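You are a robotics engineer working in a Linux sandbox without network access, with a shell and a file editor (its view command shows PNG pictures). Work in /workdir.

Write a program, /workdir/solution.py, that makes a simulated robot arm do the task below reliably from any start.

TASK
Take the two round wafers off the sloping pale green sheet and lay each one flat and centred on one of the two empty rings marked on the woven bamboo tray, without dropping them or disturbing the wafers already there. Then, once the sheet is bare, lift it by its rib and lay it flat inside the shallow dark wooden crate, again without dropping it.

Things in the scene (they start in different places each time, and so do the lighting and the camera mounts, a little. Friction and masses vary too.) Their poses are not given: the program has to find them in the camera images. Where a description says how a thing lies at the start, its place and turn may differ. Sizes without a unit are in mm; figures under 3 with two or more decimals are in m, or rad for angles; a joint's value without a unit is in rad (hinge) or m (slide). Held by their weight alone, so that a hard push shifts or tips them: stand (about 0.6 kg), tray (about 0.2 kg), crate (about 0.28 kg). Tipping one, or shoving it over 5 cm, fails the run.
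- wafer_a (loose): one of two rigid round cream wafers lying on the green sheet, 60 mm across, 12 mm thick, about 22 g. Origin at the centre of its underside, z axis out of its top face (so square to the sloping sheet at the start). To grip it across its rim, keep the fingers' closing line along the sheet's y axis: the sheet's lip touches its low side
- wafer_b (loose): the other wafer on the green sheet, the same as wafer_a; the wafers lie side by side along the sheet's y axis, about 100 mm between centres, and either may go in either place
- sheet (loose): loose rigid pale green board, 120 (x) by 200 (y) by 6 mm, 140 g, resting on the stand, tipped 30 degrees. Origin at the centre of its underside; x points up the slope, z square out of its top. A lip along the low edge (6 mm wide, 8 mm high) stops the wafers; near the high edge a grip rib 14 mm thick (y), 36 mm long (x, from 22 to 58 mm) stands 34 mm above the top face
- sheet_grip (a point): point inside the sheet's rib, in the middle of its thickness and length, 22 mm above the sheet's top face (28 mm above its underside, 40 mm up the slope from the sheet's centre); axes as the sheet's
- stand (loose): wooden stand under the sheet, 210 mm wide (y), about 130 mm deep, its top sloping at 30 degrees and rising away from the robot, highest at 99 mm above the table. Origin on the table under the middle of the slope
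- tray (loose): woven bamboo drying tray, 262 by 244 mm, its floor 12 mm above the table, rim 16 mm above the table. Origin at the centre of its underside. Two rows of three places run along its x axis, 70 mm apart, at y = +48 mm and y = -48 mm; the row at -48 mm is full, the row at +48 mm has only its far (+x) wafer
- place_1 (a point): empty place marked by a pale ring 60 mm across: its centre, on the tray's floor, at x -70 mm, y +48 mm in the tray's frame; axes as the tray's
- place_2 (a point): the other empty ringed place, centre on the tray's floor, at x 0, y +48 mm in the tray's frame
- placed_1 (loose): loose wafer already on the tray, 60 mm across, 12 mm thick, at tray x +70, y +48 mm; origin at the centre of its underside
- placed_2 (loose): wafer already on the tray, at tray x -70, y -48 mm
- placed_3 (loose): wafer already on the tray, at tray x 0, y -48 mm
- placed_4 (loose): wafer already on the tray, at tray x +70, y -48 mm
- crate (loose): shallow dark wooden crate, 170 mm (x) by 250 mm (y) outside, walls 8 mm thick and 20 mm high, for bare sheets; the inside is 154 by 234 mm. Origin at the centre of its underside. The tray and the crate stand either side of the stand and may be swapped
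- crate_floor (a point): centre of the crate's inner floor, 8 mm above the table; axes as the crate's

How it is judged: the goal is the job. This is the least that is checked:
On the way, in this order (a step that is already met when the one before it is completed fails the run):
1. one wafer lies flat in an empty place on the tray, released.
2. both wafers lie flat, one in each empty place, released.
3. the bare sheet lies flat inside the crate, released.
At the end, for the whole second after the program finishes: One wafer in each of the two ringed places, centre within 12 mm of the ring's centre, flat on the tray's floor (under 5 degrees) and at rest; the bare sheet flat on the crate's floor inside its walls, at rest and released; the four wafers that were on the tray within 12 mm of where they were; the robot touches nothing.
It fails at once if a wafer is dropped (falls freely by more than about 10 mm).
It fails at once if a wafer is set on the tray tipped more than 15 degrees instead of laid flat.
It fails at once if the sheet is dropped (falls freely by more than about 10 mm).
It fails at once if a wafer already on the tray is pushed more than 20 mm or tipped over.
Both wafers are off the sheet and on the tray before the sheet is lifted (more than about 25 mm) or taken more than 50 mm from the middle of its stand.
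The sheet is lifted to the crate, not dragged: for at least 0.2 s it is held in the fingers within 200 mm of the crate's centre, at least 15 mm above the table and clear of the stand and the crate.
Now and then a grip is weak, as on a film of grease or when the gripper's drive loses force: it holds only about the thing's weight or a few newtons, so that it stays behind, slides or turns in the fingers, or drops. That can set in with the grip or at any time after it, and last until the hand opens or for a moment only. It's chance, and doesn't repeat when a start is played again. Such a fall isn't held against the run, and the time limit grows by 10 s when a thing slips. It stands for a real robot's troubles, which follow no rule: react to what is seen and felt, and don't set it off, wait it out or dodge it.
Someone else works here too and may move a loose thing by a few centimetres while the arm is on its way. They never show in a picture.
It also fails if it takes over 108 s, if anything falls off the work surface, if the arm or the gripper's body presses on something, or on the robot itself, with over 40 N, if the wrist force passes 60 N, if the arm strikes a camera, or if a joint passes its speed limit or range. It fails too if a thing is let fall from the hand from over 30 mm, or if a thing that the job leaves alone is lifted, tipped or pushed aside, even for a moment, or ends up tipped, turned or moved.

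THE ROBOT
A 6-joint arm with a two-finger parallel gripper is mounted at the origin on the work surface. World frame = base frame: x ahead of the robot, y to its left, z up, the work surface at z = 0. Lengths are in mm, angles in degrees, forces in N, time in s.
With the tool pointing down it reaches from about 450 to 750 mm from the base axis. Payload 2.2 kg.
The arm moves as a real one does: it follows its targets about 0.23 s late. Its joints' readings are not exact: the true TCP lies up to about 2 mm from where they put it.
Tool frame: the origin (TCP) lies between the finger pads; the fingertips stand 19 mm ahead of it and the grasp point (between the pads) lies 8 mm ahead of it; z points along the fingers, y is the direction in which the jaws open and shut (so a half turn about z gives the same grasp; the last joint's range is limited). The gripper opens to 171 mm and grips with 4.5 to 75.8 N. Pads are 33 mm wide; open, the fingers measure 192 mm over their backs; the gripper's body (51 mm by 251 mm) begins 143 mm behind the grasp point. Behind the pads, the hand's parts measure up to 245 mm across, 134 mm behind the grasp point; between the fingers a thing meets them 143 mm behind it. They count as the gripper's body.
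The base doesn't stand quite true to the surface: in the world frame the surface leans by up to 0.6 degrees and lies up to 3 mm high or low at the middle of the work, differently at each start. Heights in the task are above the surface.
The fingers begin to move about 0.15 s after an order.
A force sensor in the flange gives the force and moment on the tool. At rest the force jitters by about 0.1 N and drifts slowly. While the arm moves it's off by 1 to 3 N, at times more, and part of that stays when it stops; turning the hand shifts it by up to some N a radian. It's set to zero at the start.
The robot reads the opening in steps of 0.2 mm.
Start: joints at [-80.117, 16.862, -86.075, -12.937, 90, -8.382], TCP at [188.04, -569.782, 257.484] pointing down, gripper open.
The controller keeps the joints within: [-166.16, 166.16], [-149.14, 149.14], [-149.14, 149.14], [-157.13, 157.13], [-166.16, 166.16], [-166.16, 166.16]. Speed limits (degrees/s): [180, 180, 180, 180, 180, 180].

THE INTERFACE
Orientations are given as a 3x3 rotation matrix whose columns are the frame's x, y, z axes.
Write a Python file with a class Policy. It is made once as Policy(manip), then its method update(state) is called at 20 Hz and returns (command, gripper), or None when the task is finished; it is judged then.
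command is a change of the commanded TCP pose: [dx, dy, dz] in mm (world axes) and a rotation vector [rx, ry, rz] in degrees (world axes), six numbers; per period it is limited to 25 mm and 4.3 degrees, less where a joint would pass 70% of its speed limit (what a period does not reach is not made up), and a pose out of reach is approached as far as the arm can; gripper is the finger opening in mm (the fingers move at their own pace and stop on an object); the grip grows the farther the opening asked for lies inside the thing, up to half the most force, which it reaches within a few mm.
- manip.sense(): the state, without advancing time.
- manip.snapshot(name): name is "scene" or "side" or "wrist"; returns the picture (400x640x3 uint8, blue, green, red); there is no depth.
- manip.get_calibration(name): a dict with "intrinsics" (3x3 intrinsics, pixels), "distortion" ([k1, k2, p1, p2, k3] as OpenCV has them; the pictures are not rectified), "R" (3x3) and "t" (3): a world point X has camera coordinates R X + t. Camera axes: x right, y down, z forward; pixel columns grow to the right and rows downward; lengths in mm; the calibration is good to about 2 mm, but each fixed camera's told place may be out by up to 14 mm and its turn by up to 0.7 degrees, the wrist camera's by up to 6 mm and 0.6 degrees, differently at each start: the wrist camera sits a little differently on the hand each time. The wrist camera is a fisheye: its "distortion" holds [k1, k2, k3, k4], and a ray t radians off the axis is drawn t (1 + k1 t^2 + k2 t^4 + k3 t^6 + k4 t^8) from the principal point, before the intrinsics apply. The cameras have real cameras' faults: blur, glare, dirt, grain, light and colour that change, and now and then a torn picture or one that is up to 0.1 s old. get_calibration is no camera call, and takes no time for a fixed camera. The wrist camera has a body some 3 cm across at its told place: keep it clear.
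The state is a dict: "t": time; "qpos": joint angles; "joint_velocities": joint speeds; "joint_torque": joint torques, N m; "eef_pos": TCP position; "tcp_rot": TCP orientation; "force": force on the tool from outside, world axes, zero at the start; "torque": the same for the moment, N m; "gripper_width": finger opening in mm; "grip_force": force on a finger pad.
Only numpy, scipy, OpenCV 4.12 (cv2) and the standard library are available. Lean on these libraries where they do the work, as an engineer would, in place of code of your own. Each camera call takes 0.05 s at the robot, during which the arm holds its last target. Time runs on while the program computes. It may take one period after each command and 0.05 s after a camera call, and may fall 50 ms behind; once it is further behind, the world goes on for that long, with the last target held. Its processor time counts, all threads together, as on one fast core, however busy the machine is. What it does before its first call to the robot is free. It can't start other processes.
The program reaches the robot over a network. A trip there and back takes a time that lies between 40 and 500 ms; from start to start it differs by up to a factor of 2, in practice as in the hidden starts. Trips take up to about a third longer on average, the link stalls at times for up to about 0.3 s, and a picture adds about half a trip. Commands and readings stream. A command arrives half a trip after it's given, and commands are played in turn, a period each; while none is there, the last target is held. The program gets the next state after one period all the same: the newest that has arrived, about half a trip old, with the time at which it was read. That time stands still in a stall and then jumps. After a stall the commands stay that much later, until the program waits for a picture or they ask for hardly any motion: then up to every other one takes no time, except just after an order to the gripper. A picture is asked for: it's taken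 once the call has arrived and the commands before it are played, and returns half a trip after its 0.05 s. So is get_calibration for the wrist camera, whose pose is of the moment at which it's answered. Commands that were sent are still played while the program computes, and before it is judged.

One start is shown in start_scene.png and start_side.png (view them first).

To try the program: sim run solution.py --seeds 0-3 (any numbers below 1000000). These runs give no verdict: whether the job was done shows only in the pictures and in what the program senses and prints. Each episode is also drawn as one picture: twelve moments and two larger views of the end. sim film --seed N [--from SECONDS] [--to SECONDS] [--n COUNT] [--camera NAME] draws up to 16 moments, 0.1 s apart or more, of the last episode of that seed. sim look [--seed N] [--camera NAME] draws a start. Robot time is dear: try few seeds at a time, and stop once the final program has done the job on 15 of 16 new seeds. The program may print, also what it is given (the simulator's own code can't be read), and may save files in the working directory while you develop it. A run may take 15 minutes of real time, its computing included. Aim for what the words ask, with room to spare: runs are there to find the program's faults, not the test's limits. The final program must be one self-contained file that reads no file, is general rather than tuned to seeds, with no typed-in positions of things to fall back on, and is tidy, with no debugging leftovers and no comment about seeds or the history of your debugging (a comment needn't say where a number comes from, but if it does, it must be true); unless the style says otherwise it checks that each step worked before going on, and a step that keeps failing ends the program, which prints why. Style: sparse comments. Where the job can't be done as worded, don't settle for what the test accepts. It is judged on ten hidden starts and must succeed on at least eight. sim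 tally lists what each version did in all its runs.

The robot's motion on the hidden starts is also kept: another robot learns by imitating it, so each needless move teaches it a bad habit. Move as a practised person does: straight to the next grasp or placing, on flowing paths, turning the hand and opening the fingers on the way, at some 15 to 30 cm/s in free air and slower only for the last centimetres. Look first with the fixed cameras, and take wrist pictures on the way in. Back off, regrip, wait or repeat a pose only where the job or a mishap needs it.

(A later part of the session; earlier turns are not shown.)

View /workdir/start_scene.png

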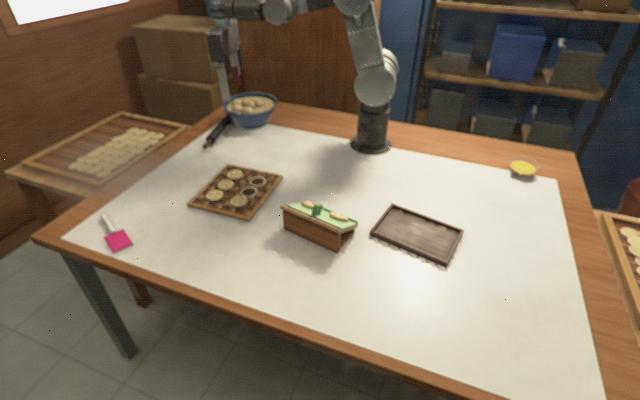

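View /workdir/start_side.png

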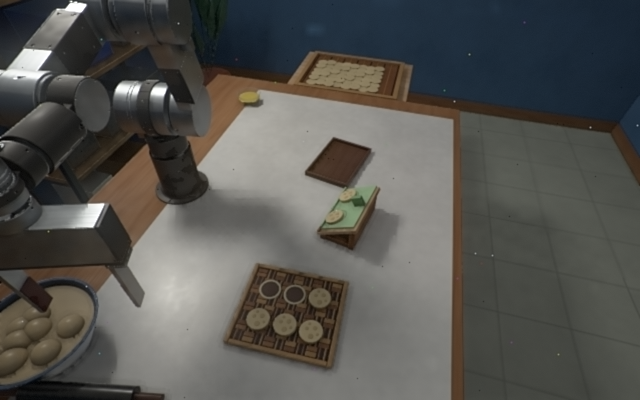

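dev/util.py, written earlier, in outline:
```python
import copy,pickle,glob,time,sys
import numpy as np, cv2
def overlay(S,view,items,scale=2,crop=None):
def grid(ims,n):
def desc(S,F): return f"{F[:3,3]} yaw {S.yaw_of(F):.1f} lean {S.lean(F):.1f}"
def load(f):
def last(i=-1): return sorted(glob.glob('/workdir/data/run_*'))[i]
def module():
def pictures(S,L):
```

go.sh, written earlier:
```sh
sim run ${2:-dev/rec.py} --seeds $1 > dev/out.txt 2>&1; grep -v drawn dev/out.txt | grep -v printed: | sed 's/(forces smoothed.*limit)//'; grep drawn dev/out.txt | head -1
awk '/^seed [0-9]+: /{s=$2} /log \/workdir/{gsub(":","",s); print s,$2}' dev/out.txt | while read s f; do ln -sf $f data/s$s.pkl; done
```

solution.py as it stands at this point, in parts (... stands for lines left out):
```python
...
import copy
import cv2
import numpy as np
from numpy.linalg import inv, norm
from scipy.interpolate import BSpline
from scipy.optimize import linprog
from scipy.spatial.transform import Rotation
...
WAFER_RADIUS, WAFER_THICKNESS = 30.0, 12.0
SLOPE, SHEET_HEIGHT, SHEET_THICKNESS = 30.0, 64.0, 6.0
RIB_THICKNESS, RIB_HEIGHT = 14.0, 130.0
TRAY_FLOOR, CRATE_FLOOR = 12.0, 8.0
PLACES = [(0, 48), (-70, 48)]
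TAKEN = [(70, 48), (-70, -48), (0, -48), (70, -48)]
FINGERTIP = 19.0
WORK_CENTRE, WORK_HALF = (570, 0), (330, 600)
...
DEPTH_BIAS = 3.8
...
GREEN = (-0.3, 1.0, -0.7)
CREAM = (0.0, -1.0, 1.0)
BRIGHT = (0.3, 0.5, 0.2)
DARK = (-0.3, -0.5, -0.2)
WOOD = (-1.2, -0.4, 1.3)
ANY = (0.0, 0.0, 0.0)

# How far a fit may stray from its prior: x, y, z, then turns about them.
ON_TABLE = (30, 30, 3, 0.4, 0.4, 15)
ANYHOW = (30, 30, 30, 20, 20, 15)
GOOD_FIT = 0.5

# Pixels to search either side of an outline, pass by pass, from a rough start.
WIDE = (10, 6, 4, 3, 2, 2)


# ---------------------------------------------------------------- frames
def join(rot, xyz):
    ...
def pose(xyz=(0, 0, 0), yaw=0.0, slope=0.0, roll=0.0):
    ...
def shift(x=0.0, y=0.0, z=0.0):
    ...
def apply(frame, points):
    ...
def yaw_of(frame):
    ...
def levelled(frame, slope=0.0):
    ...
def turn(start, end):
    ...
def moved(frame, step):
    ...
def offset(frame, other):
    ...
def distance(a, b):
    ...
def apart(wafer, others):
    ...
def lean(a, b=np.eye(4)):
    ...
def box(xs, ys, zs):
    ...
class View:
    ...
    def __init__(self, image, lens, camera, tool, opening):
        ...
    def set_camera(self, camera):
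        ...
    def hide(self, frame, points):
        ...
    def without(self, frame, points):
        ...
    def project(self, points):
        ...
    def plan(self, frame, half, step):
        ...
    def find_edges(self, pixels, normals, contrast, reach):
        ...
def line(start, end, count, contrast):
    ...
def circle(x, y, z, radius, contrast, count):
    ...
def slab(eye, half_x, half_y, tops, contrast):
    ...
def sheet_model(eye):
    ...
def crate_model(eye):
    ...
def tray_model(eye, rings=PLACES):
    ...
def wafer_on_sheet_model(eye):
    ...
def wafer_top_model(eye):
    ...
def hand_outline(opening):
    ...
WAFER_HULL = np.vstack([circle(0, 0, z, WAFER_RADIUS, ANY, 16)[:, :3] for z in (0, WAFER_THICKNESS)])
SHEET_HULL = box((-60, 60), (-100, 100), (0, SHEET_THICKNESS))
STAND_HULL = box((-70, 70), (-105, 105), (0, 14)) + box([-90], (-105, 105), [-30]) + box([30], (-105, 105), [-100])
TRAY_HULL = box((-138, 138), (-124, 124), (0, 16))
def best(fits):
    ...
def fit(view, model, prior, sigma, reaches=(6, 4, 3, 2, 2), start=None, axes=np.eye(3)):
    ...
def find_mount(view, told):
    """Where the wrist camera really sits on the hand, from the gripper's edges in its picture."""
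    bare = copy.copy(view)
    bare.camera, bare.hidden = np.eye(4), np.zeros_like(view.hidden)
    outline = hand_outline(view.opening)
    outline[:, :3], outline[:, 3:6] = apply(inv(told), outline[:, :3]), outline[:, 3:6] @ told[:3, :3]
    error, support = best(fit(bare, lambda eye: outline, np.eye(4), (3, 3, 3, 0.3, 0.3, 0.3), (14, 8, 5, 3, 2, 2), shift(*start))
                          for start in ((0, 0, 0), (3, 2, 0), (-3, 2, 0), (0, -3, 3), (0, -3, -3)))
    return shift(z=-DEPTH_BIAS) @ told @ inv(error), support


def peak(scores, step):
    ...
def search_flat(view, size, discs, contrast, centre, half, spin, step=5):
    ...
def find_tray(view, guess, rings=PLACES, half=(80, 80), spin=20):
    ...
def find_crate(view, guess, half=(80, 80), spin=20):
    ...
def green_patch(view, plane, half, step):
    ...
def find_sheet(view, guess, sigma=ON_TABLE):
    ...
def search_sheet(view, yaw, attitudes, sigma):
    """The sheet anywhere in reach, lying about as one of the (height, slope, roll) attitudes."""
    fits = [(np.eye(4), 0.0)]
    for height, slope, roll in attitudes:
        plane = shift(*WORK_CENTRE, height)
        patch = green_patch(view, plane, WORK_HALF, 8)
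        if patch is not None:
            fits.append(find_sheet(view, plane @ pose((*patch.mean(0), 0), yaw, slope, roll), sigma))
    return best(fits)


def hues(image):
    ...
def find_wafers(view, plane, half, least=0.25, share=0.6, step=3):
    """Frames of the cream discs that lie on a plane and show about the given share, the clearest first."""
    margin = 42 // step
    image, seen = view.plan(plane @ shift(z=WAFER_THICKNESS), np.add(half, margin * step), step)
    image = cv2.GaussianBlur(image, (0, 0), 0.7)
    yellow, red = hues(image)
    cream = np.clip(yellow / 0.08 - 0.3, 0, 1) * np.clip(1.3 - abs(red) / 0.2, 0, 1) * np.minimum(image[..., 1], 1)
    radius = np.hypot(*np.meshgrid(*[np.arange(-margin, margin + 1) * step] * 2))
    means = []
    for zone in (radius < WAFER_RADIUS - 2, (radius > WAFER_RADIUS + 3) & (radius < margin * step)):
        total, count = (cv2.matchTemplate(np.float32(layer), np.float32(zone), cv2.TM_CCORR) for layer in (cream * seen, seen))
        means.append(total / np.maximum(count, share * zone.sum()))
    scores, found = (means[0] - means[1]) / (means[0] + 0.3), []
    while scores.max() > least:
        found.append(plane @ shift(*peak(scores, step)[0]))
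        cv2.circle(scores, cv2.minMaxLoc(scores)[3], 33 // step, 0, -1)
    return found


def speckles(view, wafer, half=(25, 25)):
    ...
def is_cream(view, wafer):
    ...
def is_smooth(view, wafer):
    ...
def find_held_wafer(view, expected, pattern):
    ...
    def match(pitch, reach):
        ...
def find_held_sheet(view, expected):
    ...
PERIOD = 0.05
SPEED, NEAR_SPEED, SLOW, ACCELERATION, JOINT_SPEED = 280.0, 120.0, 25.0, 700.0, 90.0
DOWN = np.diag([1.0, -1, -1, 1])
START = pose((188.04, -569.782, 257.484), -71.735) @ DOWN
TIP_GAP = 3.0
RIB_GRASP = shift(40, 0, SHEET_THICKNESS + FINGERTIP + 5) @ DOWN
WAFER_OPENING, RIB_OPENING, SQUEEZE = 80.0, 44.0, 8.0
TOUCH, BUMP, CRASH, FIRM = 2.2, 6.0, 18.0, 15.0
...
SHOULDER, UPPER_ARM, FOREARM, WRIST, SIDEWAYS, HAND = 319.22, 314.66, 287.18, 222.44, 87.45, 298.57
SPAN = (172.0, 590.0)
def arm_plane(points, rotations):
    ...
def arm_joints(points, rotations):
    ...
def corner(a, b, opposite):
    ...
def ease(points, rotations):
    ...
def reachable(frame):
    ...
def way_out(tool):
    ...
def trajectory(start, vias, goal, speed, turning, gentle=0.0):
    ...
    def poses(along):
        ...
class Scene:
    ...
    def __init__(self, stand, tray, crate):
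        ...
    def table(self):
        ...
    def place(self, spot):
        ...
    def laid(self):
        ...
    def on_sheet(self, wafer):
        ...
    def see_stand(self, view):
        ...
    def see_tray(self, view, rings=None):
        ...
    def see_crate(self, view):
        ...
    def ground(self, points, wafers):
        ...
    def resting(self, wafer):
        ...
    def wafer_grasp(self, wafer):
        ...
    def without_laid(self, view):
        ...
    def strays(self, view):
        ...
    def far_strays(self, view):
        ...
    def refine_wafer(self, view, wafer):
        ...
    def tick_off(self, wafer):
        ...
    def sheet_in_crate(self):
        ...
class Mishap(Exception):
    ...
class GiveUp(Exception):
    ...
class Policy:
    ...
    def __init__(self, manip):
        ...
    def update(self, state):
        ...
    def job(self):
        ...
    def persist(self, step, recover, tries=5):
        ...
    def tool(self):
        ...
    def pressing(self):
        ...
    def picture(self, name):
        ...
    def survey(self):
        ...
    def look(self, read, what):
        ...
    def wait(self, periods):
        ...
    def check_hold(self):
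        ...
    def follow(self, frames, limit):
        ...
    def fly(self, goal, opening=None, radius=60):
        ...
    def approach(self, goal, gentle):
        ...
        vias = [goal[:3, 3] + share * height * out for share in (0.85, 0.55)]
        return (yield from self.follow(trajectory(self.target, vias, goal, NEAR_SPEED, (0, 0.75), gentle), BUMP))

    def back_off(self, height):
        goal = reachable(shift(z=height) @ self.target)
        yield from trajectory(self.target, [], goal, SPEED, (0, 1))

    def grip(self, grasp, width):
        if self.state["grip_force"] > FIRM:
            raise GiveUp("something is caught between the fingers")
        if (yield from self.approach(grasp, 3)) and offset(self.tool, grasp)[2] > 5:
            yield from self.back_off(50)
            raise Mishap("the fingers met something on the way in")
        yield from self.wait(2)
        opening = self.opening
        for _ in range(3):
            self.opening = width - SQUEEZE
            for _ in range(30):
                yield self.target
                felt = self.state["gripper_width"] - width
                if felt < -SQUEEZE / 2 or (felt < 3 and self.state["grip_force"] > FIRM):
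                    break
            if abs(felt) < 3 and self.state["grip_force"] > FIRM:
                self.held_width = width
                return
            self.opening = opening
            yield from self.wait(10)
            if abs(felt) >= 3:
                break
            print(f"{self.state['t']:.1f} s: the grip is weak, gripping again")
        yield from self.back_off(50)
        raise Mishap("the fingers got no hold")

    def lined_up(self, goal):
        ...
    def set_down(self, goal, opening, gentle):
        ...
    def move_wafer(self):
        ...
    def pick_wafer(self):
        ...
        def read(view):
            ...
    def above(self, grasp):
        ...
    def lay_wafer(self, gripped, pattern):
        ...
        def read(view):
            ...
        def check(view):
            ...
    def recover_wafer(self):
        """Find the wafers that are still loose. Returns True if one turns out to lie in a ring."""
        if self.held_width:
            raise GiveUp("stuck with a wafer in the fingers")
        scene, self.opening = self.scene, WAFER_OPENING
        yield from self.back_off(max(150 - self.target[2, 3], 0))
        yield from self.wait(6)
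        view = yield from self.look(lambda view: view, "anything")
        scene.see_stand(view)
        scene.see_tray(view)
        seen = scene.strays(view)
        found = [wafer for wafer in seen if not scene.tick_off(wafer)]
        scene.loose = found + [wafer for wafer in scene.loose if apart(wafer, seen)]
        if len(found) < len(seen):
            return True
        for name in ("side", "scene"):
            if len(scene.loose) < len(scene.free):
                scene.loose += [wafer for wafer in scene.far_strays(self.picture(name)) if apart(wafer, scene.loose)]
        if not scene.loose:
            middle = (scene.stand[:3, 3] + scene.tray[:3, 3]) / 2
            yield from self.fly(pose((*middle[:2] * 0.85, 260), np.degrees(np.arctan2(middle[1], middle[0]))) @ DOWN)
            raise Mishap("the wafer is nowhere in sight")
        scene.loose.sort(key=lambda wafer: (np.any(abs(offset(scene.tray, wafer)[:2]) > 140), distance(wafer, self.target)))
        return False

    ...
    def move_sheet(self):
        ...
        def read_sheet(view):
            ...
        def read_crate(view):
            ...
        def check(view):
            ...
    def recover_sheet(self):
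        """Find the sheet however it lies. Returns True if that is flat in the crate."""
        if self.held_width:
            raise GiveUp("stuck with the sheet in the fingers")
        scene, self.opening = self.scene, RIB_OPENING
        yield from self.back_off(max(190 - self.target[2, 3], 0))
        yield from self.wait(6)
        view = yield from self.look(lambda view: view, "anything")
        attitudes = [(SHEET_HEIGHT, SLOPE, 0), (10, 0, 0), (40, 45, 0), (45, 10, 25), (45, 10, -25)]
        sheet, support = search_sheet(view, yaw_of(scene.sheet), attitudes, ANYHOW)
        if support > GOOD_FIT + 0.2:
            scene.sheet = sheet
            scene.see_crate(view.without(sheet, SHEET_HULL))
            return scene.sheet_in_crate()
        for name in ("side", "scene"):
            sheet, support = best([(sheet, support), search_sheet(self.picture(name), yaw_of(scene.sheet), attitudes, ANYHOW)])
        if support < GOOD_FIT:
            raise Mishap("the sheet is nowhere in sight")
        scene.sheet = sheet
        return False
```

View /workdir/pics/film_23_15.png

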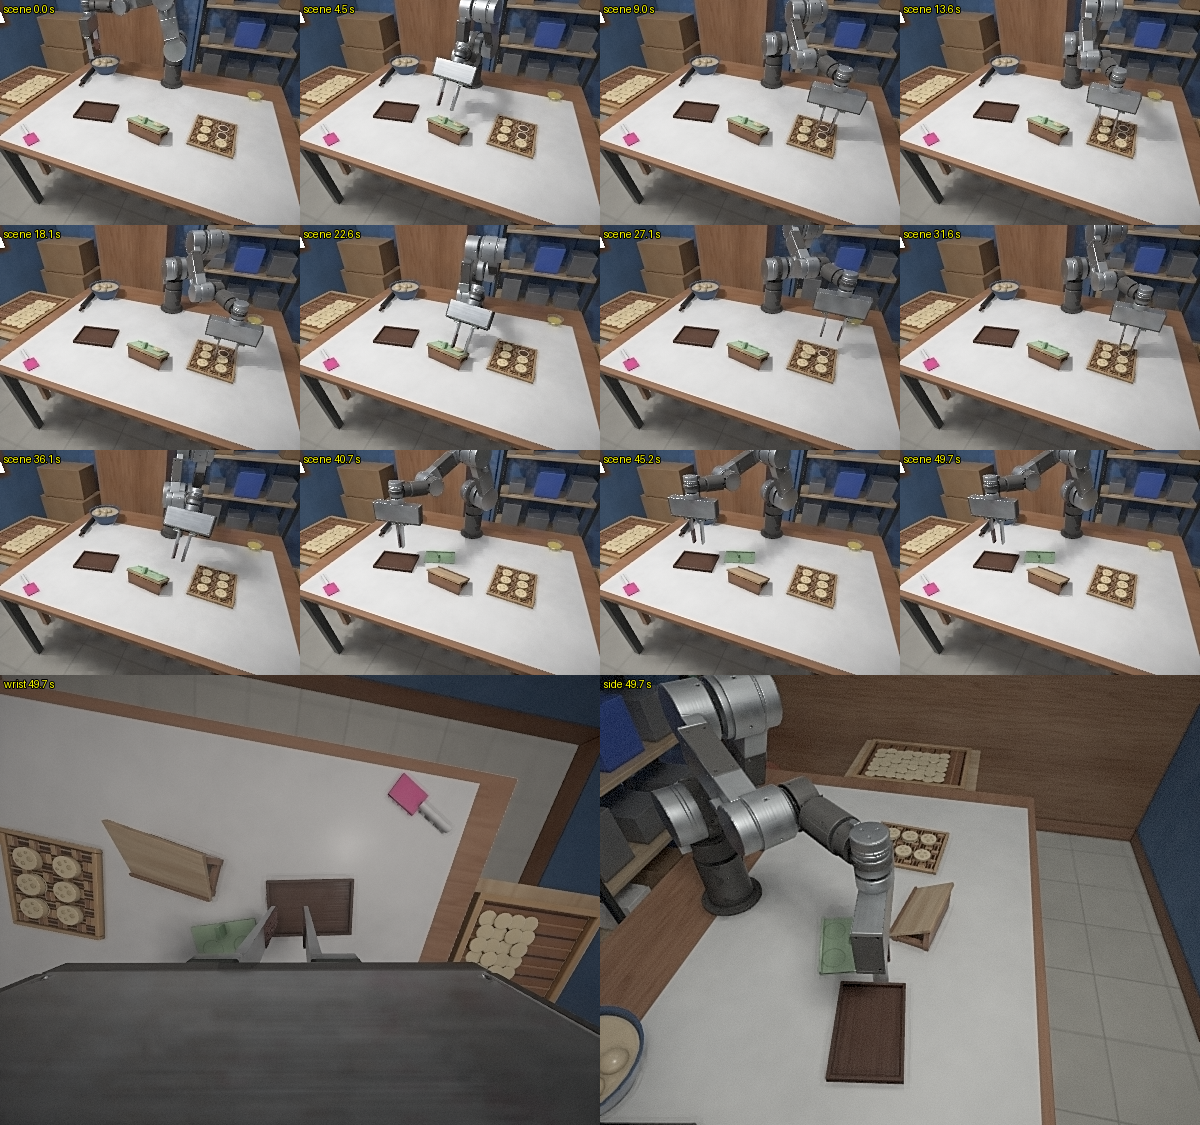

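```bash
cd /workdir && cat > dev/t15.py <<'E'
import sys; sys.path.insert(0,'dev')
from util import *
S=module(); globals().update({k:v for k,v in S.__dict__.items() if not k.startswith('__')})
L=load('data/s15.pkl'); P,told,mk=pictures(S,L); M=find_mount(mk(P[1]),told)[0]; ims=[]
att=[(SHEET_HEIGHT, SLOPE, 0), (10, 0, 0), (40, 45, 0), (45, 10, 25), (45, 10, -25)]
for k in P:
    if not 40<k[2]['t']<44.6: continue
    v=mk(k,M); print(k[0],k[2]['t'],k[2]['eef_pos'])
    for a in att:
        r=search_sheet(v,-12,[a],ANYHOW); p=green_patch(v,shift(*WORK_CENTRE,a[0]),WORK_HALF,8); print('  ',a,desc(S,r[0]),'%.2f'%r[1],None if p is None else (len(p),p.mean(0)+WORK_CENTRE))
    r=search_sheet(v,-12,att,ANYHOW); ims.append(overlay(S,v,[(sheet_model,r[0])],1.3))
cv2.imwrite('dev/a.png',grid(ims[:3],2))
E
python3 dev/t15.py
```

View /workdir/dev/a.png

```text
wrist 41.7333 [ 569.82 -308.58  189.75]
   (64.0, 30.0, 0) [0. 0. 0.] yaw -0.0 lean 0.0 0.00 (179, array([ 450. , -135.6]))
   (10, 0, 0) [0. 0. 0.] yaw -0.0 lean 0.0 0.00 (238, array([ 419.01, -107.09]))
   (40, 45, 0) [0. 0. 0.] yaw -0.0 lean 0.0 0.00 (207, array([ 435.35, -122.59]))
   (45, 10, 25) [0. 0. 0.] yaw -0.0 lean 0.0 0.00 (199, array([ 438.82, -124.34]))
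   (45, 10, -25) [0. 0. 0.] yaw -0.0 lean 0.0 0.00 (199, array([ 438.82, -124.34]))
side 42.0833 [ 569.91 -308.65  189.97]
   (64.0, 30.0, 0) [0. 0. 0.] yaw -0.0 lean 0.0 0.00 (263, array([ 408.72, -169.49]))
   (10, 0, 0) [0. 0. 0.] yaw -0.0 lean 0.0 0.00 (296, array([ 389.32, -126.7 ]))
   (40, 45, 0) [0. 0. 0.] yaw -0.0 lean 0.0 0.00 (278, array([ 399.93, -151.22]))
   (45, 10, 25) [0. 0. 0.] yaw -0.0 lean 0.0 0.00 (274, array([ 401.8 , -154.57]))
   (45, 10, -25) [0. 0. 0.] yaw -0.0 lean 0.0 0.00 (274, array([ 401.8 , -154.57]))
scene 42.4833 [ 569.92 -308.68  189.99]
   (64.0, 30.0, 0) [0. 0. 0.] yaw -0.0 lean 0.0 0.00 (339, array([486.34, -78.84]))
   (10, 0, 0) [0. 0. 0.] yaw -0.0 lean 0.0 0.00 (394, array([ 418.24, -104.63]))
   (40, 45, 0) [0. 0. 0.] yaw -0.0 lean 0.0 0.00 (360, array([455.69, -89.64]))
   (45, 10, 25) [0. 0. 0.] yaw -0.0 lean 0.0 0.00 (356, array([461.91, -87.8 ]))
   (45, 10, -25) [0. 0. 0.] yaw -0.0 lean 0.0 0.00 (356, array([461.91, -87.8 ]))
wrist 43.6 [ 569.96 -308.63  189.99]
   (64.0, 30.0, 0) [0. 0. 0.] yaw -0.0 lean 0.0 0.00 (178, array([ 450.27, -135.55]))
   (10, 0, 0) [0. 0. 0.] yaw -0.0 lean 0.0 0.00 (238, array([ 419.01, -107.09]))
   (40, 45, 0) [0. 0. 0.] yaw -0.0 lean 0.0 0.00 (207, array([ 435.35, -122.59]))
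   (45, 10, 25) [0. 0. 0.] yaw -0.0 lean 0.0 0.00 (199, array([ 438.82, -124.34]))
   (45, 10, -25) [0. 0. 0.] yaw -0.0 lean 0.0 0.00 (199, array([ 438.82, -124.34]))
side 43.9667 [ 569.96 -308.64  190.01]
   (64.0, 30.0, 0) [0. 0. 0.] yaw -0.0 lean 0.0 0.00 (264, array([ 408.67, -169.85]))
   (10, 0, 0) [0. 0. 0.] yaw -0.0 lean 0.0 0.00 (296, array([ 389.32, -126.7 ]))
   (40, 45, 0) [0. 0. 0.] yaw -0.0 lean 0.0 0.00 (277, array([ 400.04, -151.02]))
   (45, 10, 25) [0. 0. 0.] yaw -0.0 lean 0.0 0.00 (274, array([ 401.82, -154.77]))
   (45, 10, -25) [0. 0. 0.] yaw -0.0 lean 0.0 0.00 (274, array([ 401.82, -154.77]))
scene 44.3667 [ 569.96 -308.64  190.03]
   (64.0, 30.0, 0) [0. 0. 0.] yaw -0.0 lean 0.0 0.00 (339, array([486.34, -78.84]))
   (10, 0, 0) [0. 0. 0.] yaw -0.0 lean 0.0 0.00 (392, array([ 418.31, -105.  ]))
   (40, 45, 0) [0. 0. 0.] yaw -0.0 lean 0.0 0.00 (357, array([456.03, -90.29]))
   (45, 10, 25) [0. 0. 0.] yaw -0.0 lean 0.0 0.00 (355, array([461.72, -87.77]))
   (45, 10, -25) [0. 0. 0.] yaw -0.0 lean 0.0 0.00 (355, array([461.72, -87.77]))
```

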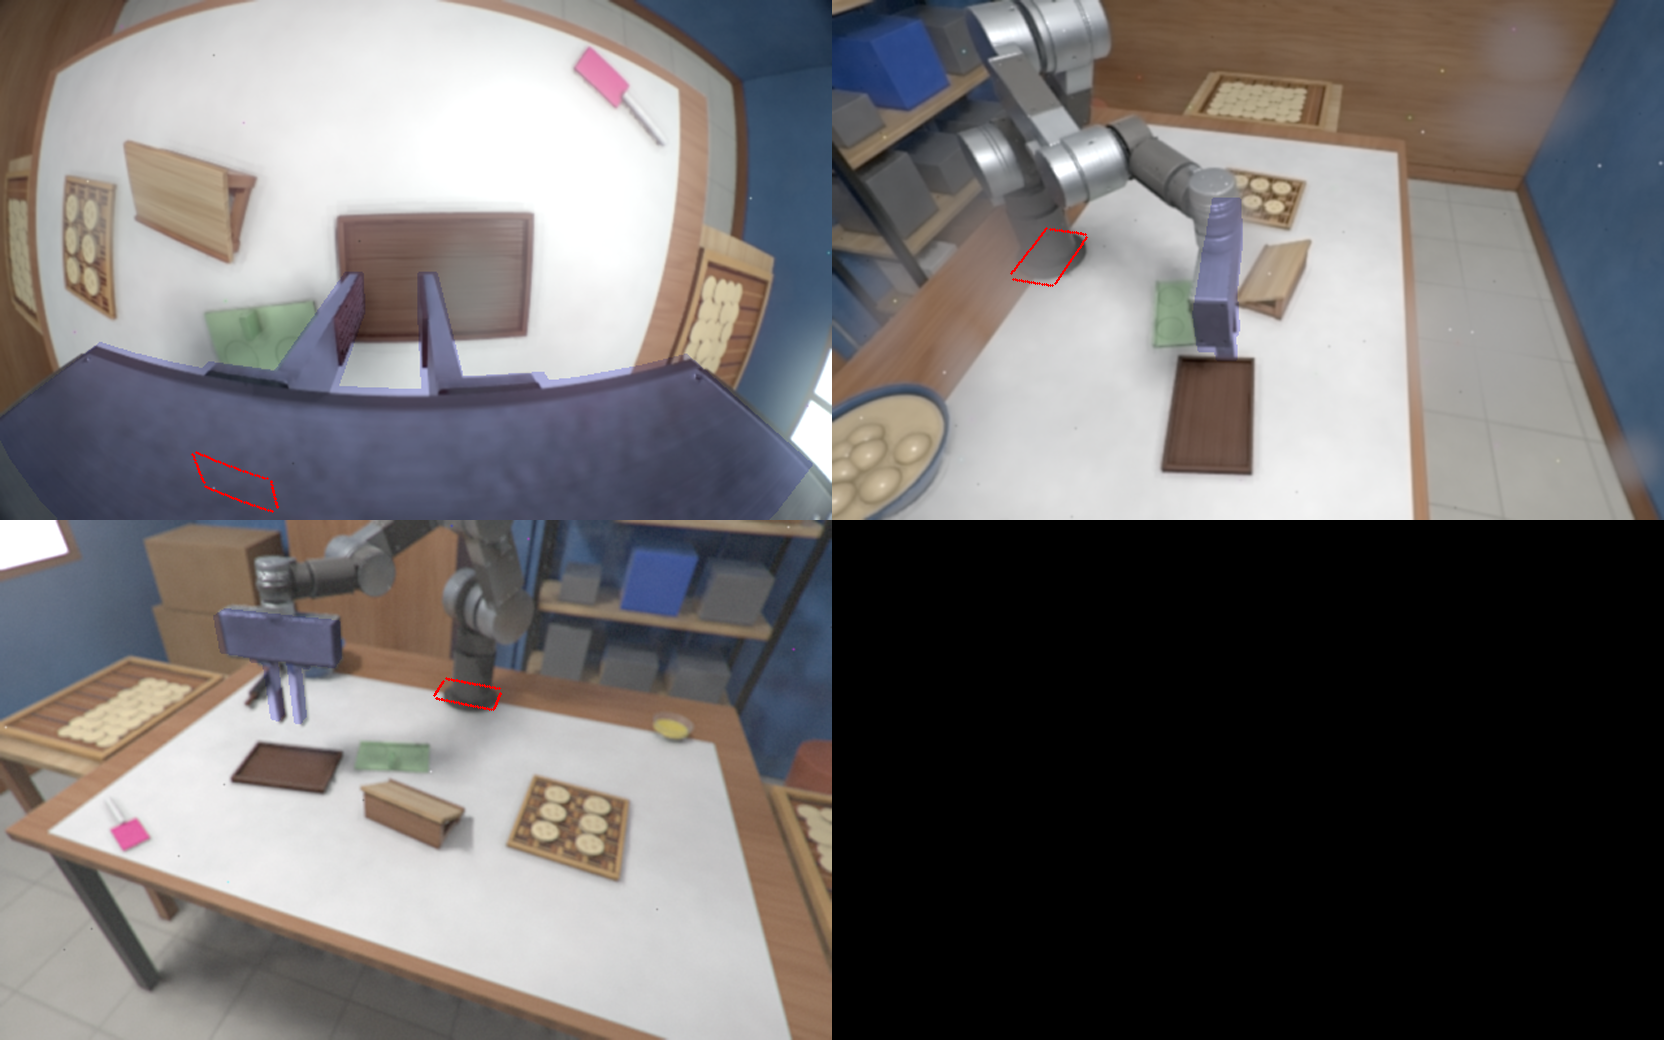

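```bash
cd /workdir && python3 - <<'E'
s=open('solution.py').read()
def rep(a,b):
    global s
    assert s.count(a)==1,a
    s=s.replace(a,b)
rep('''ANYHOW = (30, 30, 30, 20, 20, 15)
''','''TILTED = (30, 30, 3, 8, 8, 15)
ANYHOW = (30, 30, 30, 20, 20, 15)
''')
a=s.index('        attitudes = [(SHEET_HEIGHT, SLOPE, 0), (10')
s=s[:a]+'''        attitudes = [(SHEET_HEIGHT, SLOPE, 0), (4, 0, 0), (15, 0, 0), (40, 45, 0), (45, 10, 25), (45, 10, -25)]
        sheet, support = search_sheet(view, yaw_of(scene.sheet), attitudes, ANYHOW)
        if support > GOOD_FIT + 0.2:
            scene.sheet = sheet
            scene.see_crate(view.without(sheet, SHEET_HULL))
            return scene.sheet_in_crate()
        sheet, support = best(search_sheet(view, yaw_of(scene.sheet), attitudes, TILTED)
                              for view in (view, self.picture("side"), self.picture("scene")))
        if support < GOOD_FIT:
            yield from self.overlook(scene.crate)
            raise Mishap("the sheet is nowhere in sight")
        scene.sheet = sheet
        return False
'''
rep('''            middle = (scene.stand[:3, 3] + scene.tray[:3, 3]) / 2
            yield from self.fly(pose((*middle[:2] * 0.85, 260), np.degrees(np.arctan2(middle[1], middle[0]))) @ DOWN)
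''','''            yield from self.overlook(scene.tray)
''')
rep('''    def grip(self, grasp, width):''','''    def overlook(self, thing):
        """Go to where the wrist camera sees the way from the stand to a thing."""
        x, y = 0.85 * (self.scene.stand + thing)[:2, 3] / 2
        yield from self.fly(pose((x, y, 260), np.degrees(np.arctan2(y, x))) @ DOWN)

    def grip(self, grasp, width):''')
rep('''    error, support = best(fit(bare, lambda eye: outline, np.eye(4), (3, 3, 3, 0.3, 0.3, 0.3), (14, 8, 5, 3, 2, 2), shift(*start))
''','''    sigma, reaches = (3, 3, 3, 0.3, 0.3, 0.3), (14, 8, 5, 3, 2, 2)
    error, support = best(fit(bare, lambda eye: outline, np.eye(4), sigma, reaches, shift(*start))
''')
rep('''        total, count = (cv2.matchTemplate(np.float32(layer), np.float32(zone), cv2.TM_CCORR) for layer in (cream * seen, seen))
''','''        total, count = (cv2.matchTemplate(np.float32(layer), np.float32(zone), cv2.TM_CCORR)
                        for layer in (cream * seen, seen))
''')
open('solution.py','w').write(s)
E
sed -i 's/^att=.*/att=[(SHEET_HEIGHT, SLOPE, 0), (4, 0, 0), (15,0,0),(40, 45, 0), (45, 10, 25), (45, 10, -25)]/; s/ANYHOW/TILTED/g; s/44.6/43/' dev/t15.py; python3 dev/t15.py
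```

```text
wrist 41.7333 [ 569.82 -308.58  189.75]
   (64.0, 30.0, 0) [ 447.8  -186.45   63.79] yaw 12.6 lean 20.5 0.48 (179, array([ 450. , -135.6]))
   (4, 0, 0) [ 403.69 -122.82    3.96] yaw 17.2 lean 2.8 1.00 (253, array([ 415.57, -104.51]))
   (15, 0, 0) [ 408.24 -127.85   14.91] yaw 17.9 lean 5.1 1.00 (233, array([ 420.85, -107.85]))
   (40, 45, 0) [0. 0. 0.] yaw -0.0 lean 0.0 0.00 (207, array([ 435.35, -122.59]))
   (45, 10, 25) [0. 0. 0.] yaw -0.0 lean 0.0 0.00 (199, array([ 438.82, -124.34]))
   (45, 10, -25) [0. 0. 0.] yaw -0.0 lean 0.0 0.00 (199, array([ 438.82, -124.34]))
side 42.0833 [ 569.91 -308.65  189.97]
   (64.0, 30.0, 0) [ 428.58 -163.91   63.88] yaw 17.5 lean 5.9 0.97 (263, array([ 408.72, -169.49]))
   (4, 0, 0) [ 404.7  -119.65    3.98] yaw 16.9 lean 0.9 0.98 (303, array([ 387.58, -122.43]))
   (15, 0, 0) [ 409.09 -127.96   14.98] yaw 17.1 lean 1.7 0.98 (292, array([ 391.4 , -132.52]))
   (40, 45, 0) [ 401.76 -145.59   40.06] yaw 15.5 lean 46.9 0.48 (278, array([ 399.93, -151.22]))
   (45, 10, 25) [ 421.   -150.17   44.7 ] yaw 17.4 lean 3.7 0.97 (274, array([ 401.8 , -154.57]))
   (45, 10, -25) [ 421.18 -150.6    45.11] yaw 17.4 lean 4.0 0.97 (274, array([ 401.8 , -154.57]))
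scene 42.4833 [ 569.92 -308.68  189.99]
   (64.0, 30.0, 0) [0. 0. 0.] yaw -0.0 lean 0.0 0.00 (339, array([486.34, -78.84]))
   (4, 0, 0) [ 417.74 -104.26    3.42] yaw 13.4 lean 4.6 0.82 (393, array([ 410.65, -107.42]))
   (15, 0, 0) [431.79 -99.04  14.6 ] yaw 12.0 lean 5.7 0.77 (385, array([ 425.02, -102.01]))
   (40, 45, 0) [0. 0. 0.] yaw -0.0 lean 0.0 0.00 (360, array([455.69, -89.64]))
   (45, 10, 25) [453.69 -56.37  45.06] yaw -73.5 lean 17.2 0.72 (356, array([461.91, -87.8 ]))
   (45, 10, -25) [0. 0. 0.] yaw -0.0 lean 0.0 0.00 (356, array([461.91, -87.8 ]))
```

```bash
cd /workdir && python3 - <<'E'
s=open('solution.py').read()
a='''            fits.append(find_sheet(view, plane @ pose((*patch.mean(0), 0), yaw, slope, roll), sigma))
'''
assert a in s
s=s.replace(a,'''            guess = plane @ pose((*patch.mean(0), 0), yaw, slope, roll)
            frame, support = find_sheet(view, guess, sigma)
            fits.append((frame, support - lean(frame, guess) / 300))
''')
open('solution.py','w').write(s)
E
bash dev/go.sh 15 dev/inj_e.py
```

```text
seed 15: ran (53.79 s, 1.02 s of it while the program computed)
  peaks : {'wrist_N': 6.02, 'joint_speed': 0.45}
    log /workdir/data/run_1799222358.02_cf79.pkl
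    inject 7.5 (1, 345, 3, 6)
    9.2 s: it slipped out of the fingers
    inject 24.1 (3, 300, 3, 6)
    24.9 s: it slipped out of the fingers
    inject 39.5 (5, 110, 4, 6)
    40.3 s: it slipped out of the fingers
    done: both wafers are in their rings and the sheet is in the crate
1 run
seed 15 drawn, picture: /workdir/pics/film_24_15.png
```

View /workdir/pics/film_24_15.png

```bash
cd /workdir && cat dev/twist.py; head -1 dev/tw_a.py dev/tw_b.py dev/inj_[abcd].py; sim tally | tail -3
```

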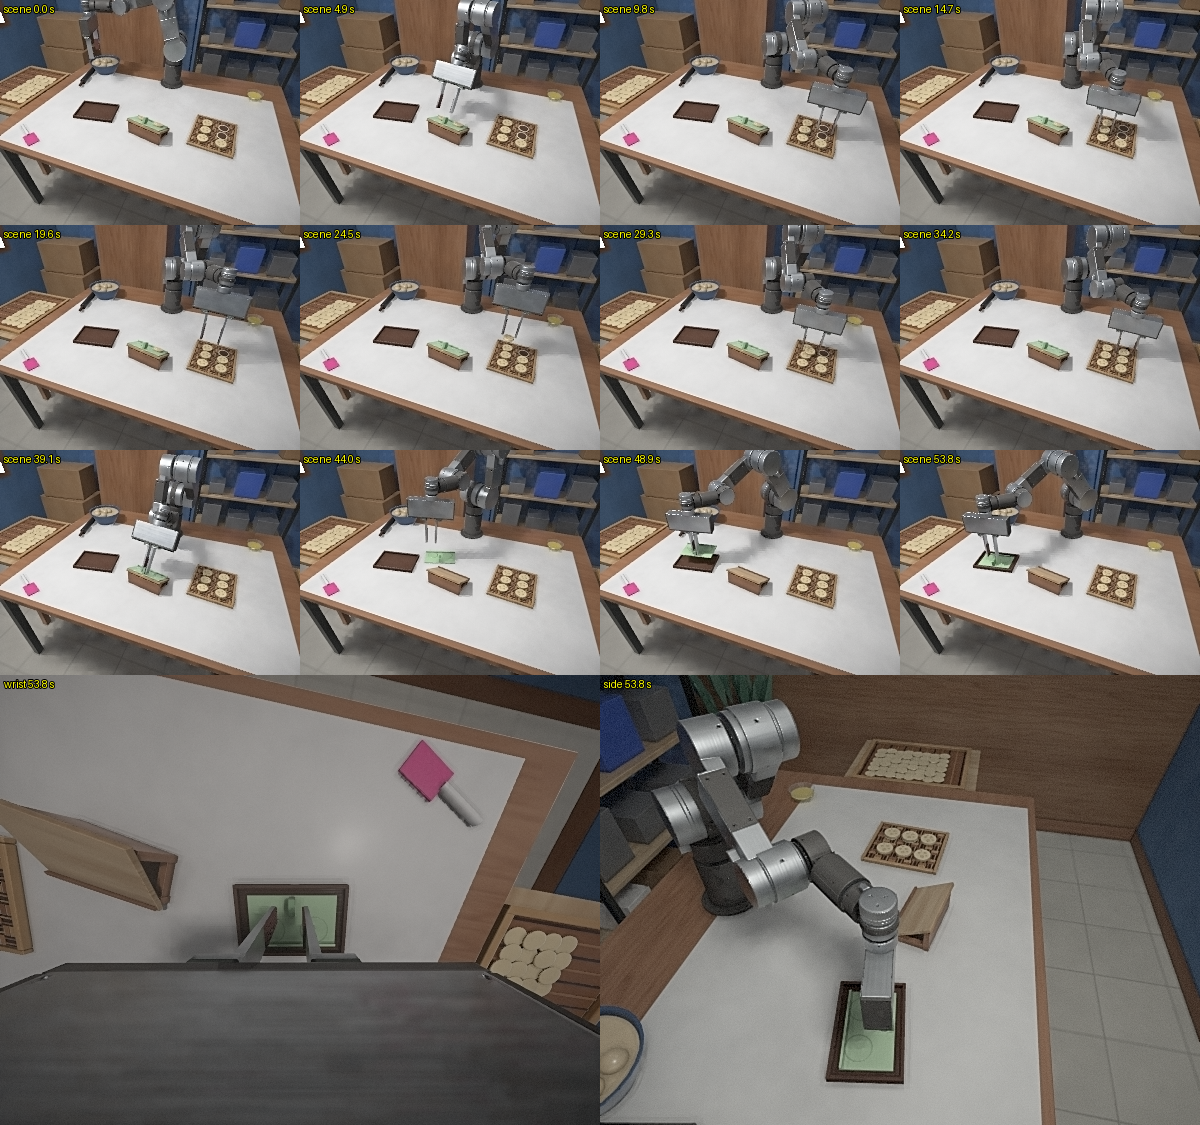

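```text
# test harness: grips at a wrong angle behind the policy's back, as if the thing had turned in the fingers
exec(open('/workdir/dev/rec.py').read())
import numpy as np
g=S.Policy.grip; cnt=[0]
def grip(self,grasp,width):
    a,dx,up=TW[cnt[0]] if cnt[0]<len(TW) else (0,0,0); cnt[0]+=1
    piv=S.shift(z=16); real=grasp@S.shift(dx,0,-up)@piv@S.pose(slope=a)@S.inv(piv)
    yield from g(self,real,width)
    self.state=dict(self.state,eef_pos=grasp[:3,3],tcp_rot=grasp[:3,:3])
S.Policy.grip=grip
==> dev/tw_a.py <==
TW=[(-18,0,3),(0,-6,3),(-22,0,5)]

==> dev/tw_b.py <==
TW=[(-25,0,4),(18,0,3),(24,0,5)]

==> dev/inj_a.py <==
PLAN=[(1,5,3,6),(3,170,3,6),(5,60,-0.05,400)]

==> dev/inj_b.py <==
PLAN=[(1,260,3,6),(3,70,3,6),(5,200,4,6)]

==> dev/inj_c.py <==
PLAN=[(1,100,1.0,1),(2,330,3,6),(4,90,0.6,2)]

==> dev/inj_d.py <==
PLAN=[(1,120,0.8,2),(2,390,3,6),(4,150,4,6)]
version 10, dev/tw_b.py: 1 runs, on seeds 16; peak wrist force 18 N, highest fall 0 mm, largest shift of a thing to be left alone 11 mm
version 11, dev/inj_e.py: 3 runs, on seeds 15; peak wrist force 7 N, highest fall 94 mm, largest shift of a thing to be left alone 2 mm
The program as it stands hasn't run.
```

```bash
cd /workdir && cat dev/trace.py; python3 dev/trace.py data/s10.pkl 34 50 5; sim film --seed 10 --from 35 --to 47 --n 12 --camera scene
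```

```text
import sys; sys.path.insert(0,'dev')
from util import *
np.set_printoptions(precision=1)
f=sys.argv[1]; L=load(last(int(f)) if len(f)<5 else f); a,b,k=map(float,sys.argv[2:5]); n=0
for e in L:
    if e[0] in('state','sense'): st=e[1]
    if e[0]=='snapshot' and a<=st['t']<=b: print('--',e[2])
    if e[0]=='cmd' and e[1] is not None and a<=st['t']<=b:
        n+=1
        if n%k==0: print('%.2f'%st['t'],e[2][:3,3],st['eef_pos'],st['qpos'][1:4].round(),st['force'],'w %.1f/%.0f gf %.1f'%(st['gripper_width'],e[1][1],st['grip_force']))
34.24 [700.1  18.7 140.1] [691.8  18.1 176. ] [  38. -110.  -88.] [ 0.2 -2.4  0.8] w 44.0/44 gf 0.0
34.48 [706.   18.  117.9] [695.6  18.6 158.2] [  41. -109.  -90.] [ 0.6 -1.9  0.4] w 44.0/44 gf 0.0
34.73 [707.5  17.8 112. ] [701.6  18.9 130.4] [  46. -107.  -94.] [ 1.6 -1.6 -0.5] w 44.0/44 gf 0.0
34.98 [707.5  17.8 112. ] [706.   18.2 116.2] [  49. -106.  -95.] [ 0.8 -1.3 -0. ] w 44.0/6 gf 0.0
35.23 [707.5  17.8 112. ] [707.5  17.9 113.1] [  50. -105.  -96.] [ 0.7 -2.   0.4] w 44.0/6 gf 0.0
35.48 [707.5  17.8 112. ] [707.6  17.8 112.4] [  50. -105.  -96.] [ 0.1 -1.8  0.5] w 19.9/6 gf 0.0
35.73 [702.1  19.5 129.6] [707.6  17.8 112.4] [  50. -105.  -96.] [-1.9 -1.7  2.2] w 13.9/6 gf 37.9
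35.98 [672.4  49.9 165.8] [706.6  17.8 114. ] [  50. -106.  -95.] [ 2.5 -1.6 -1.4] w 13.9/6 gf 37.9
36.20 [632.1 106.9 169. ] [697.2  22.2 136.8] [  45. -108.  -93.] [ 1.9 -1.4 -1.2] w 13.9/6 gf 37.9
36.48 [592.3 164.5 169. ] [662.   67.  166.5] [  35. -114.  -87.] [ 0.6 -1.7 -2. ] w 13.9/6 gf 5.8
36.73 [552.5 222.1 169. ] [622.7 123.2 169.2] [  28. -117.  -76.] [ 0.6 -2.3 -0.5] w 13.9/6 gf 5.8
36.98 [512.7 279.7 168.9] [582.5 180.2 168.6] [  22. -114.  -61.] [ 0.6 -1.2 -1.5] w 13.9/6 gf 5.8
37.23 [477.5 330.6 145.9] [542.6 237.5 168.6] [  20. -110.  -47.] [ 0.9 -1.2 -0.9] w 13.9/6 gf 5.8
37.45 [472.1 338.4 104.2] [508.6 287.1 167.7] [  19. -105.  -38.] [ 1.1 -1.4  0.3] w 13.9/6 gf 5.8
37.73 [472.1 338.5  98.3] [478.7 329.7 134.4] [  23. -105.  -39.] [ 1.1 -0.5 -2. ] w 13.9/6 gf 5.8
-- wrist
38.27 [473.4 337.1  97.9] [472.6 338.4  99.7] [  28. -107.  -44.] [ 0.  -1.8 -1.3] w 13.9/6 gf 5.8
38.51 [490.2 320.2  89.6] [472.3 338.5  98.7] [  28. -107.  -44.] [-0.3 -1.5 -1.2] w 13.9/6 gf 5.8
38.76 [501.8 308.6  65.9] [477.4 332.7  95.7] [  28. -106.  -45.] [ 0.1 -0.8 -1.7] w 13.9/6 gf 5.8
39.02 [502.7 307.6  46.1] [494.8 316.   83. ] [  31. -106.  -47.] [ 0.6 -1.3  0.1] w 13.9/6 gf 5.8
39.25 [502.7 307.6  40.1] [501.6 309.2  60.4] [  34. -106.  -50.] [-0.7 -1.  -2. ] w 13.9/6 gf 5.8
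39.51 [502.7 307.6  39.8] [502.6 308.1  45.5] [  36. -106.  -53.] [ 0.2 -1.7 -1.1] w 13.9/6 gf 5.8
39.73 [502.7 307.6  39.8] [503.1 308.   41.5] [  37. -106.  -54.] [-0.4 -2.2 -0.3] w 13.9/6 gf 6.1
39.98 [502.7 307.6  42. ] [503.8 308.2  41.4] [  37. -106.  -54.] [-1.4 -2.   5.8] w 14.1/44 gf 6.5
-- wrist
40.53 [502.7 307.6  43.8] [502.2 307.5  41.3] [  37. -106.  -53.] [ 0.5 -2.1 -0.3] w 40.5/44 gf 0.0
40.78 [502.7 307.6  74.9] [502.2 307.5  41.7] [  37. -106.  -53.] [ 0.1 -1.6  0.2] w 44.0/44 gf 0.0
41.03 [502.7 307.6 101.2] [501.5 307.2  51.8] [  35. -106.  -51.] [-0.6 -1.3 -1.8] w 44.0/44 gf 0.0
picture: /workdir/pics/part_2_10.png
```

```bash
cd /workdir && (echo 'TW=[(0,0,0),(0,0,0),(25,0,5)]'; cat dev/twist.py) > dev/tw_c.py && bash dev/go.sh 17 dev/tw_c.py; python3 dev/trace.py data/s17.pkl 22 50 5;  sim film --seed 17 --from 23 --to 35 --n 16 --camera side
```

```text
seed 17: ran (34.59 s, 0.47 s of it while the program computed)
  peaks : {'wrist_N': 9.11, 'joint_speed': 0.5}
    log /workdir/data/run_1799222467.01_fcc8.pkl
    done: both wafers are in their rings and the sheet is in the crate
1 run
seed 17 drawn, picture: /workdir/pics/film_25_17.png
22.20 [604.9  45.5 179.6] [522.9 158.4 179.8] [  14. -134.  -78.] [-0.8 -0.1 -0. ] w 44.0/44 gf 0.0
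22.48 [633.8   7.5 179.6] [568.2  96.9 180.1] [  22. -133.  -92.] [-0.6 -0.5  0.7] w 44.0/44 gf 0.0
22.72 [639.1   0.6 179.6] [606.9  44.4 179.8] [  28. -129.  -96.] [-0.3 -1.9 -0.5] w 44.0/44 gf 0.0
-- wrist
23.31 [639.5   0.6 179.5] [638.6   1.8 179.9] [  32. -123.  -94.] [-0.2 -0.6 -0. ] w 44.0/44 gf 0.0
23.57 [651.3   0.5 170.1] [639.    1.  179.7] [  32. -123.  -94.] [-0.5 -0.7  0. ] w 44.0/44 gf 0.0
23.82 [657.1   0.4 156.6] [642.    0.3 175.8] [  32. -122.  -92.] [-2.8 -1.5  1.1] w 44.0/44 gf 0.0
24.07 [659.8   0.4 134.8] [652.1  -0.  164. ] [  30. -114.  -76.] [-0.1 -1.5  0.5] w 44.0/44 gf 0.0
24.30 [660.5   0.3 121.1] [658.2  -0.  151.8] [  30. -103.  -56.] [-0.  -2.1 -0.2] w 44.0/44 gf 0.0
24.57 [660.6   0.3 119.3] [659.7   0.1 130.9] [ 34. -94. -44.] [ 0.3 -1.   1.3] w 44.0/44 gf 0.0
24.79 [660.6   0.3 119.3] [659.4   0.4 120.8] [ 35. -94. -44.] [-0.1 -0.7  1.3] w 44.0/6 gf 0.0
25.07 [660.6   0.3 119.3] [660.5   0.4 119.7] [ 35. -93. -44.] [-0.8 -0.6  0.8] w 35.1/6 gf 0.0
25.32 [660.5   0.3 121.8] [660.6   0.5 119.5] [ 35. -93. -44.] [-1.5 -0.6  1.8] w 13.9/6 gf 37.9
25.57 [653.8  -8.9 154. ] [660.6   0.5 119.5] [ 35. -93. -44.] [-3.1 -0.4  3.4] w 13.9/6 gf 37.9
25.81 [621.8 -64.3 169. ] [658.7   0.5 122.9] [ 35. -93. -43.] [-1.3 -0.7 -2.8] w 13.9/6 gf 37.9
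26.05 [ 587.5 -125.3  169. ] [652.7 -14.6 156.2] [ 30. -94. -39.] [1.1 1.5 1.3] w 13.9/6 gf 37.9
26.31 [ 553.1 -186.3  169. ] [622.3 -68.5 170.5] [ 25. -98. -37.] [-0.5  0.1 -0.8] w 13.9/6 gf 37.9
26.57 [ 518.7 -247.2  168.6] [ 586.  -132.7  172. ] [  21. -102.  -36.] [ 0.2 -0.4 -0.1] w 13.9/6 gf 37.9
26.82 [ 491.7 -295.2  137.3] [ 553.  -191.5  172.2] [  19. -103.  -34.] [-1.4  0.5 -0.9] w 13.9/6 gf 37.9
27.03 [ 488.9 -300.   101.1] [ 523.8 -244.6  171.3] [  18. -104.  -33.] [ 0.1 -1.2  0.2] w 13.9/6 gf 37.9
27.32 [ 488.9 -300.    98. ] [ 495.6 -293.3  135.2] [  22. -106.  -39.] [-2.6 -2.1 -2.1] w 13.9/6 gf 37.9
-- wrist
27.90 [ 489.8 -299.8   98.1] [ 489.7 -300.2   99.6] [  27. -108.  -45.] [-0.7 -1.  -0.3] w 13.9/6 gf 37.9
28.15 [ 492.8 -298.8   98.4] [ 489.2 -300.1   98.5] [  27. -108.  -45.] [-1.1 -1.  -0.3] w 13.9/6 gf 37.9
28.39 [ 496.  -297.8   98.8] [ 489.2 -299.6   97.3] [  27. -107.  -43.] [-2.1 -1.  -0.6] w 13.9/6 gf 37.9
28.61 [ 498.8 -296.9   99. ] [ 492.  -299.2   97.1] [  29. -100.  -34.] [-2.  -0.4 -1.1] w 13.9/6 gf 37.9
28.91 [ 500.5 -296.4   99.2] [ 497.7 -298.    96.5] [ 37. -81. -12.] [-0.9 -0.6 -0.2] w 13.9/6 gf 37.9
-- wrist
29.59 [ 500.9 -296.4   99. ] [ 500.3 -296.4   99.1] [ 42. -69.   0.] [-0.7 -1.3 -0.2] w 13.9/6 gf 37.9
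29.82 [ 518.8 -295.6   88.7] [ 500.4 -296.4   99.2] [ 42. -69.   0.] [-0.7 -1.6  0.2] w 13.9/6 gf 37.9
30.06 [ 530.5 -295.2   62.9] [ 502.8 -296.6   98.6] [ 43. -68.   1.] [-2.4 -0.5  0.6] w 13.9/6 gf 37.9
30.34 [ 527.8 -295.4   46.2] [ 521.6 -295.7   84.2] [ 47. -63.   1.] [-0.1 -1.4  0.5] w 13.9/6 gf 37.9
30.59 [ 526.7 -295.5   41.3] [ 528.5 -295.1   60.2] [ 50. -63.  -1.] [-0.6 -1.6  0.5] w 13.9/6 gf 37.9
30.84 [ 526.7 -295.5   41.3] [ 527.9 -295.    47. ] [ 51. -64.  -3.] [-0.5 -1.3 -0.7] w 13.9/6 gf 37.9
31.09 [ 526.7 -295.5   41.3] [ 527.  -295.4   42.3] [ 51. -65.  -4.] [-0.6 -1.6 -0.7] w 13.9/6 gf 37.9
31.32 [ 526.1 -295.5   39.9] [ 526.9 -295.5   41.7] [ 51. -65.  -4.] [-1.3 -1.2 -0.3] w 13.9/6 gf 37.9
31.59 [ 526.1 -295.5   39.9] [ 526.8 -295.6   41.3] [ 51. -65.  -4.] [-1.1 -1.4  0.1] w 13.9/6 gf 37.9
31.84 [ 526.9 -295.5   41.6] [ 526.8 -295.9   41. ] [ 51. -65.  -5.] [-2.  -0.3  6.2] w 13.9/44 gf 37.9
-- wrist
32.40 [ 526.9 -295.5   43.4] [ 526.4 -295.8   41.1] [ 51. -65.  -4.] [-0.8 -1.1  1.4] w 39.8/44 gf 0.0
32.68 [ 526.9 -295.5   74.5] [ 526.5 -295.6   41.3] [ 51. -65.  -4.] [-0.9 -1.6  1.4] w 44.0/44 gf 0.0
32.92 [ 526.9 -295.5  100.8] [ 525.5 -294.8   45.2] [ 51. -64.  -3.] [-1.4 -1.4 -0.3] w 44.0/44 gf 0.0
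picture: /workdir/pics/part_3_17.png
```

View /workdir/pics/part_3_17.png

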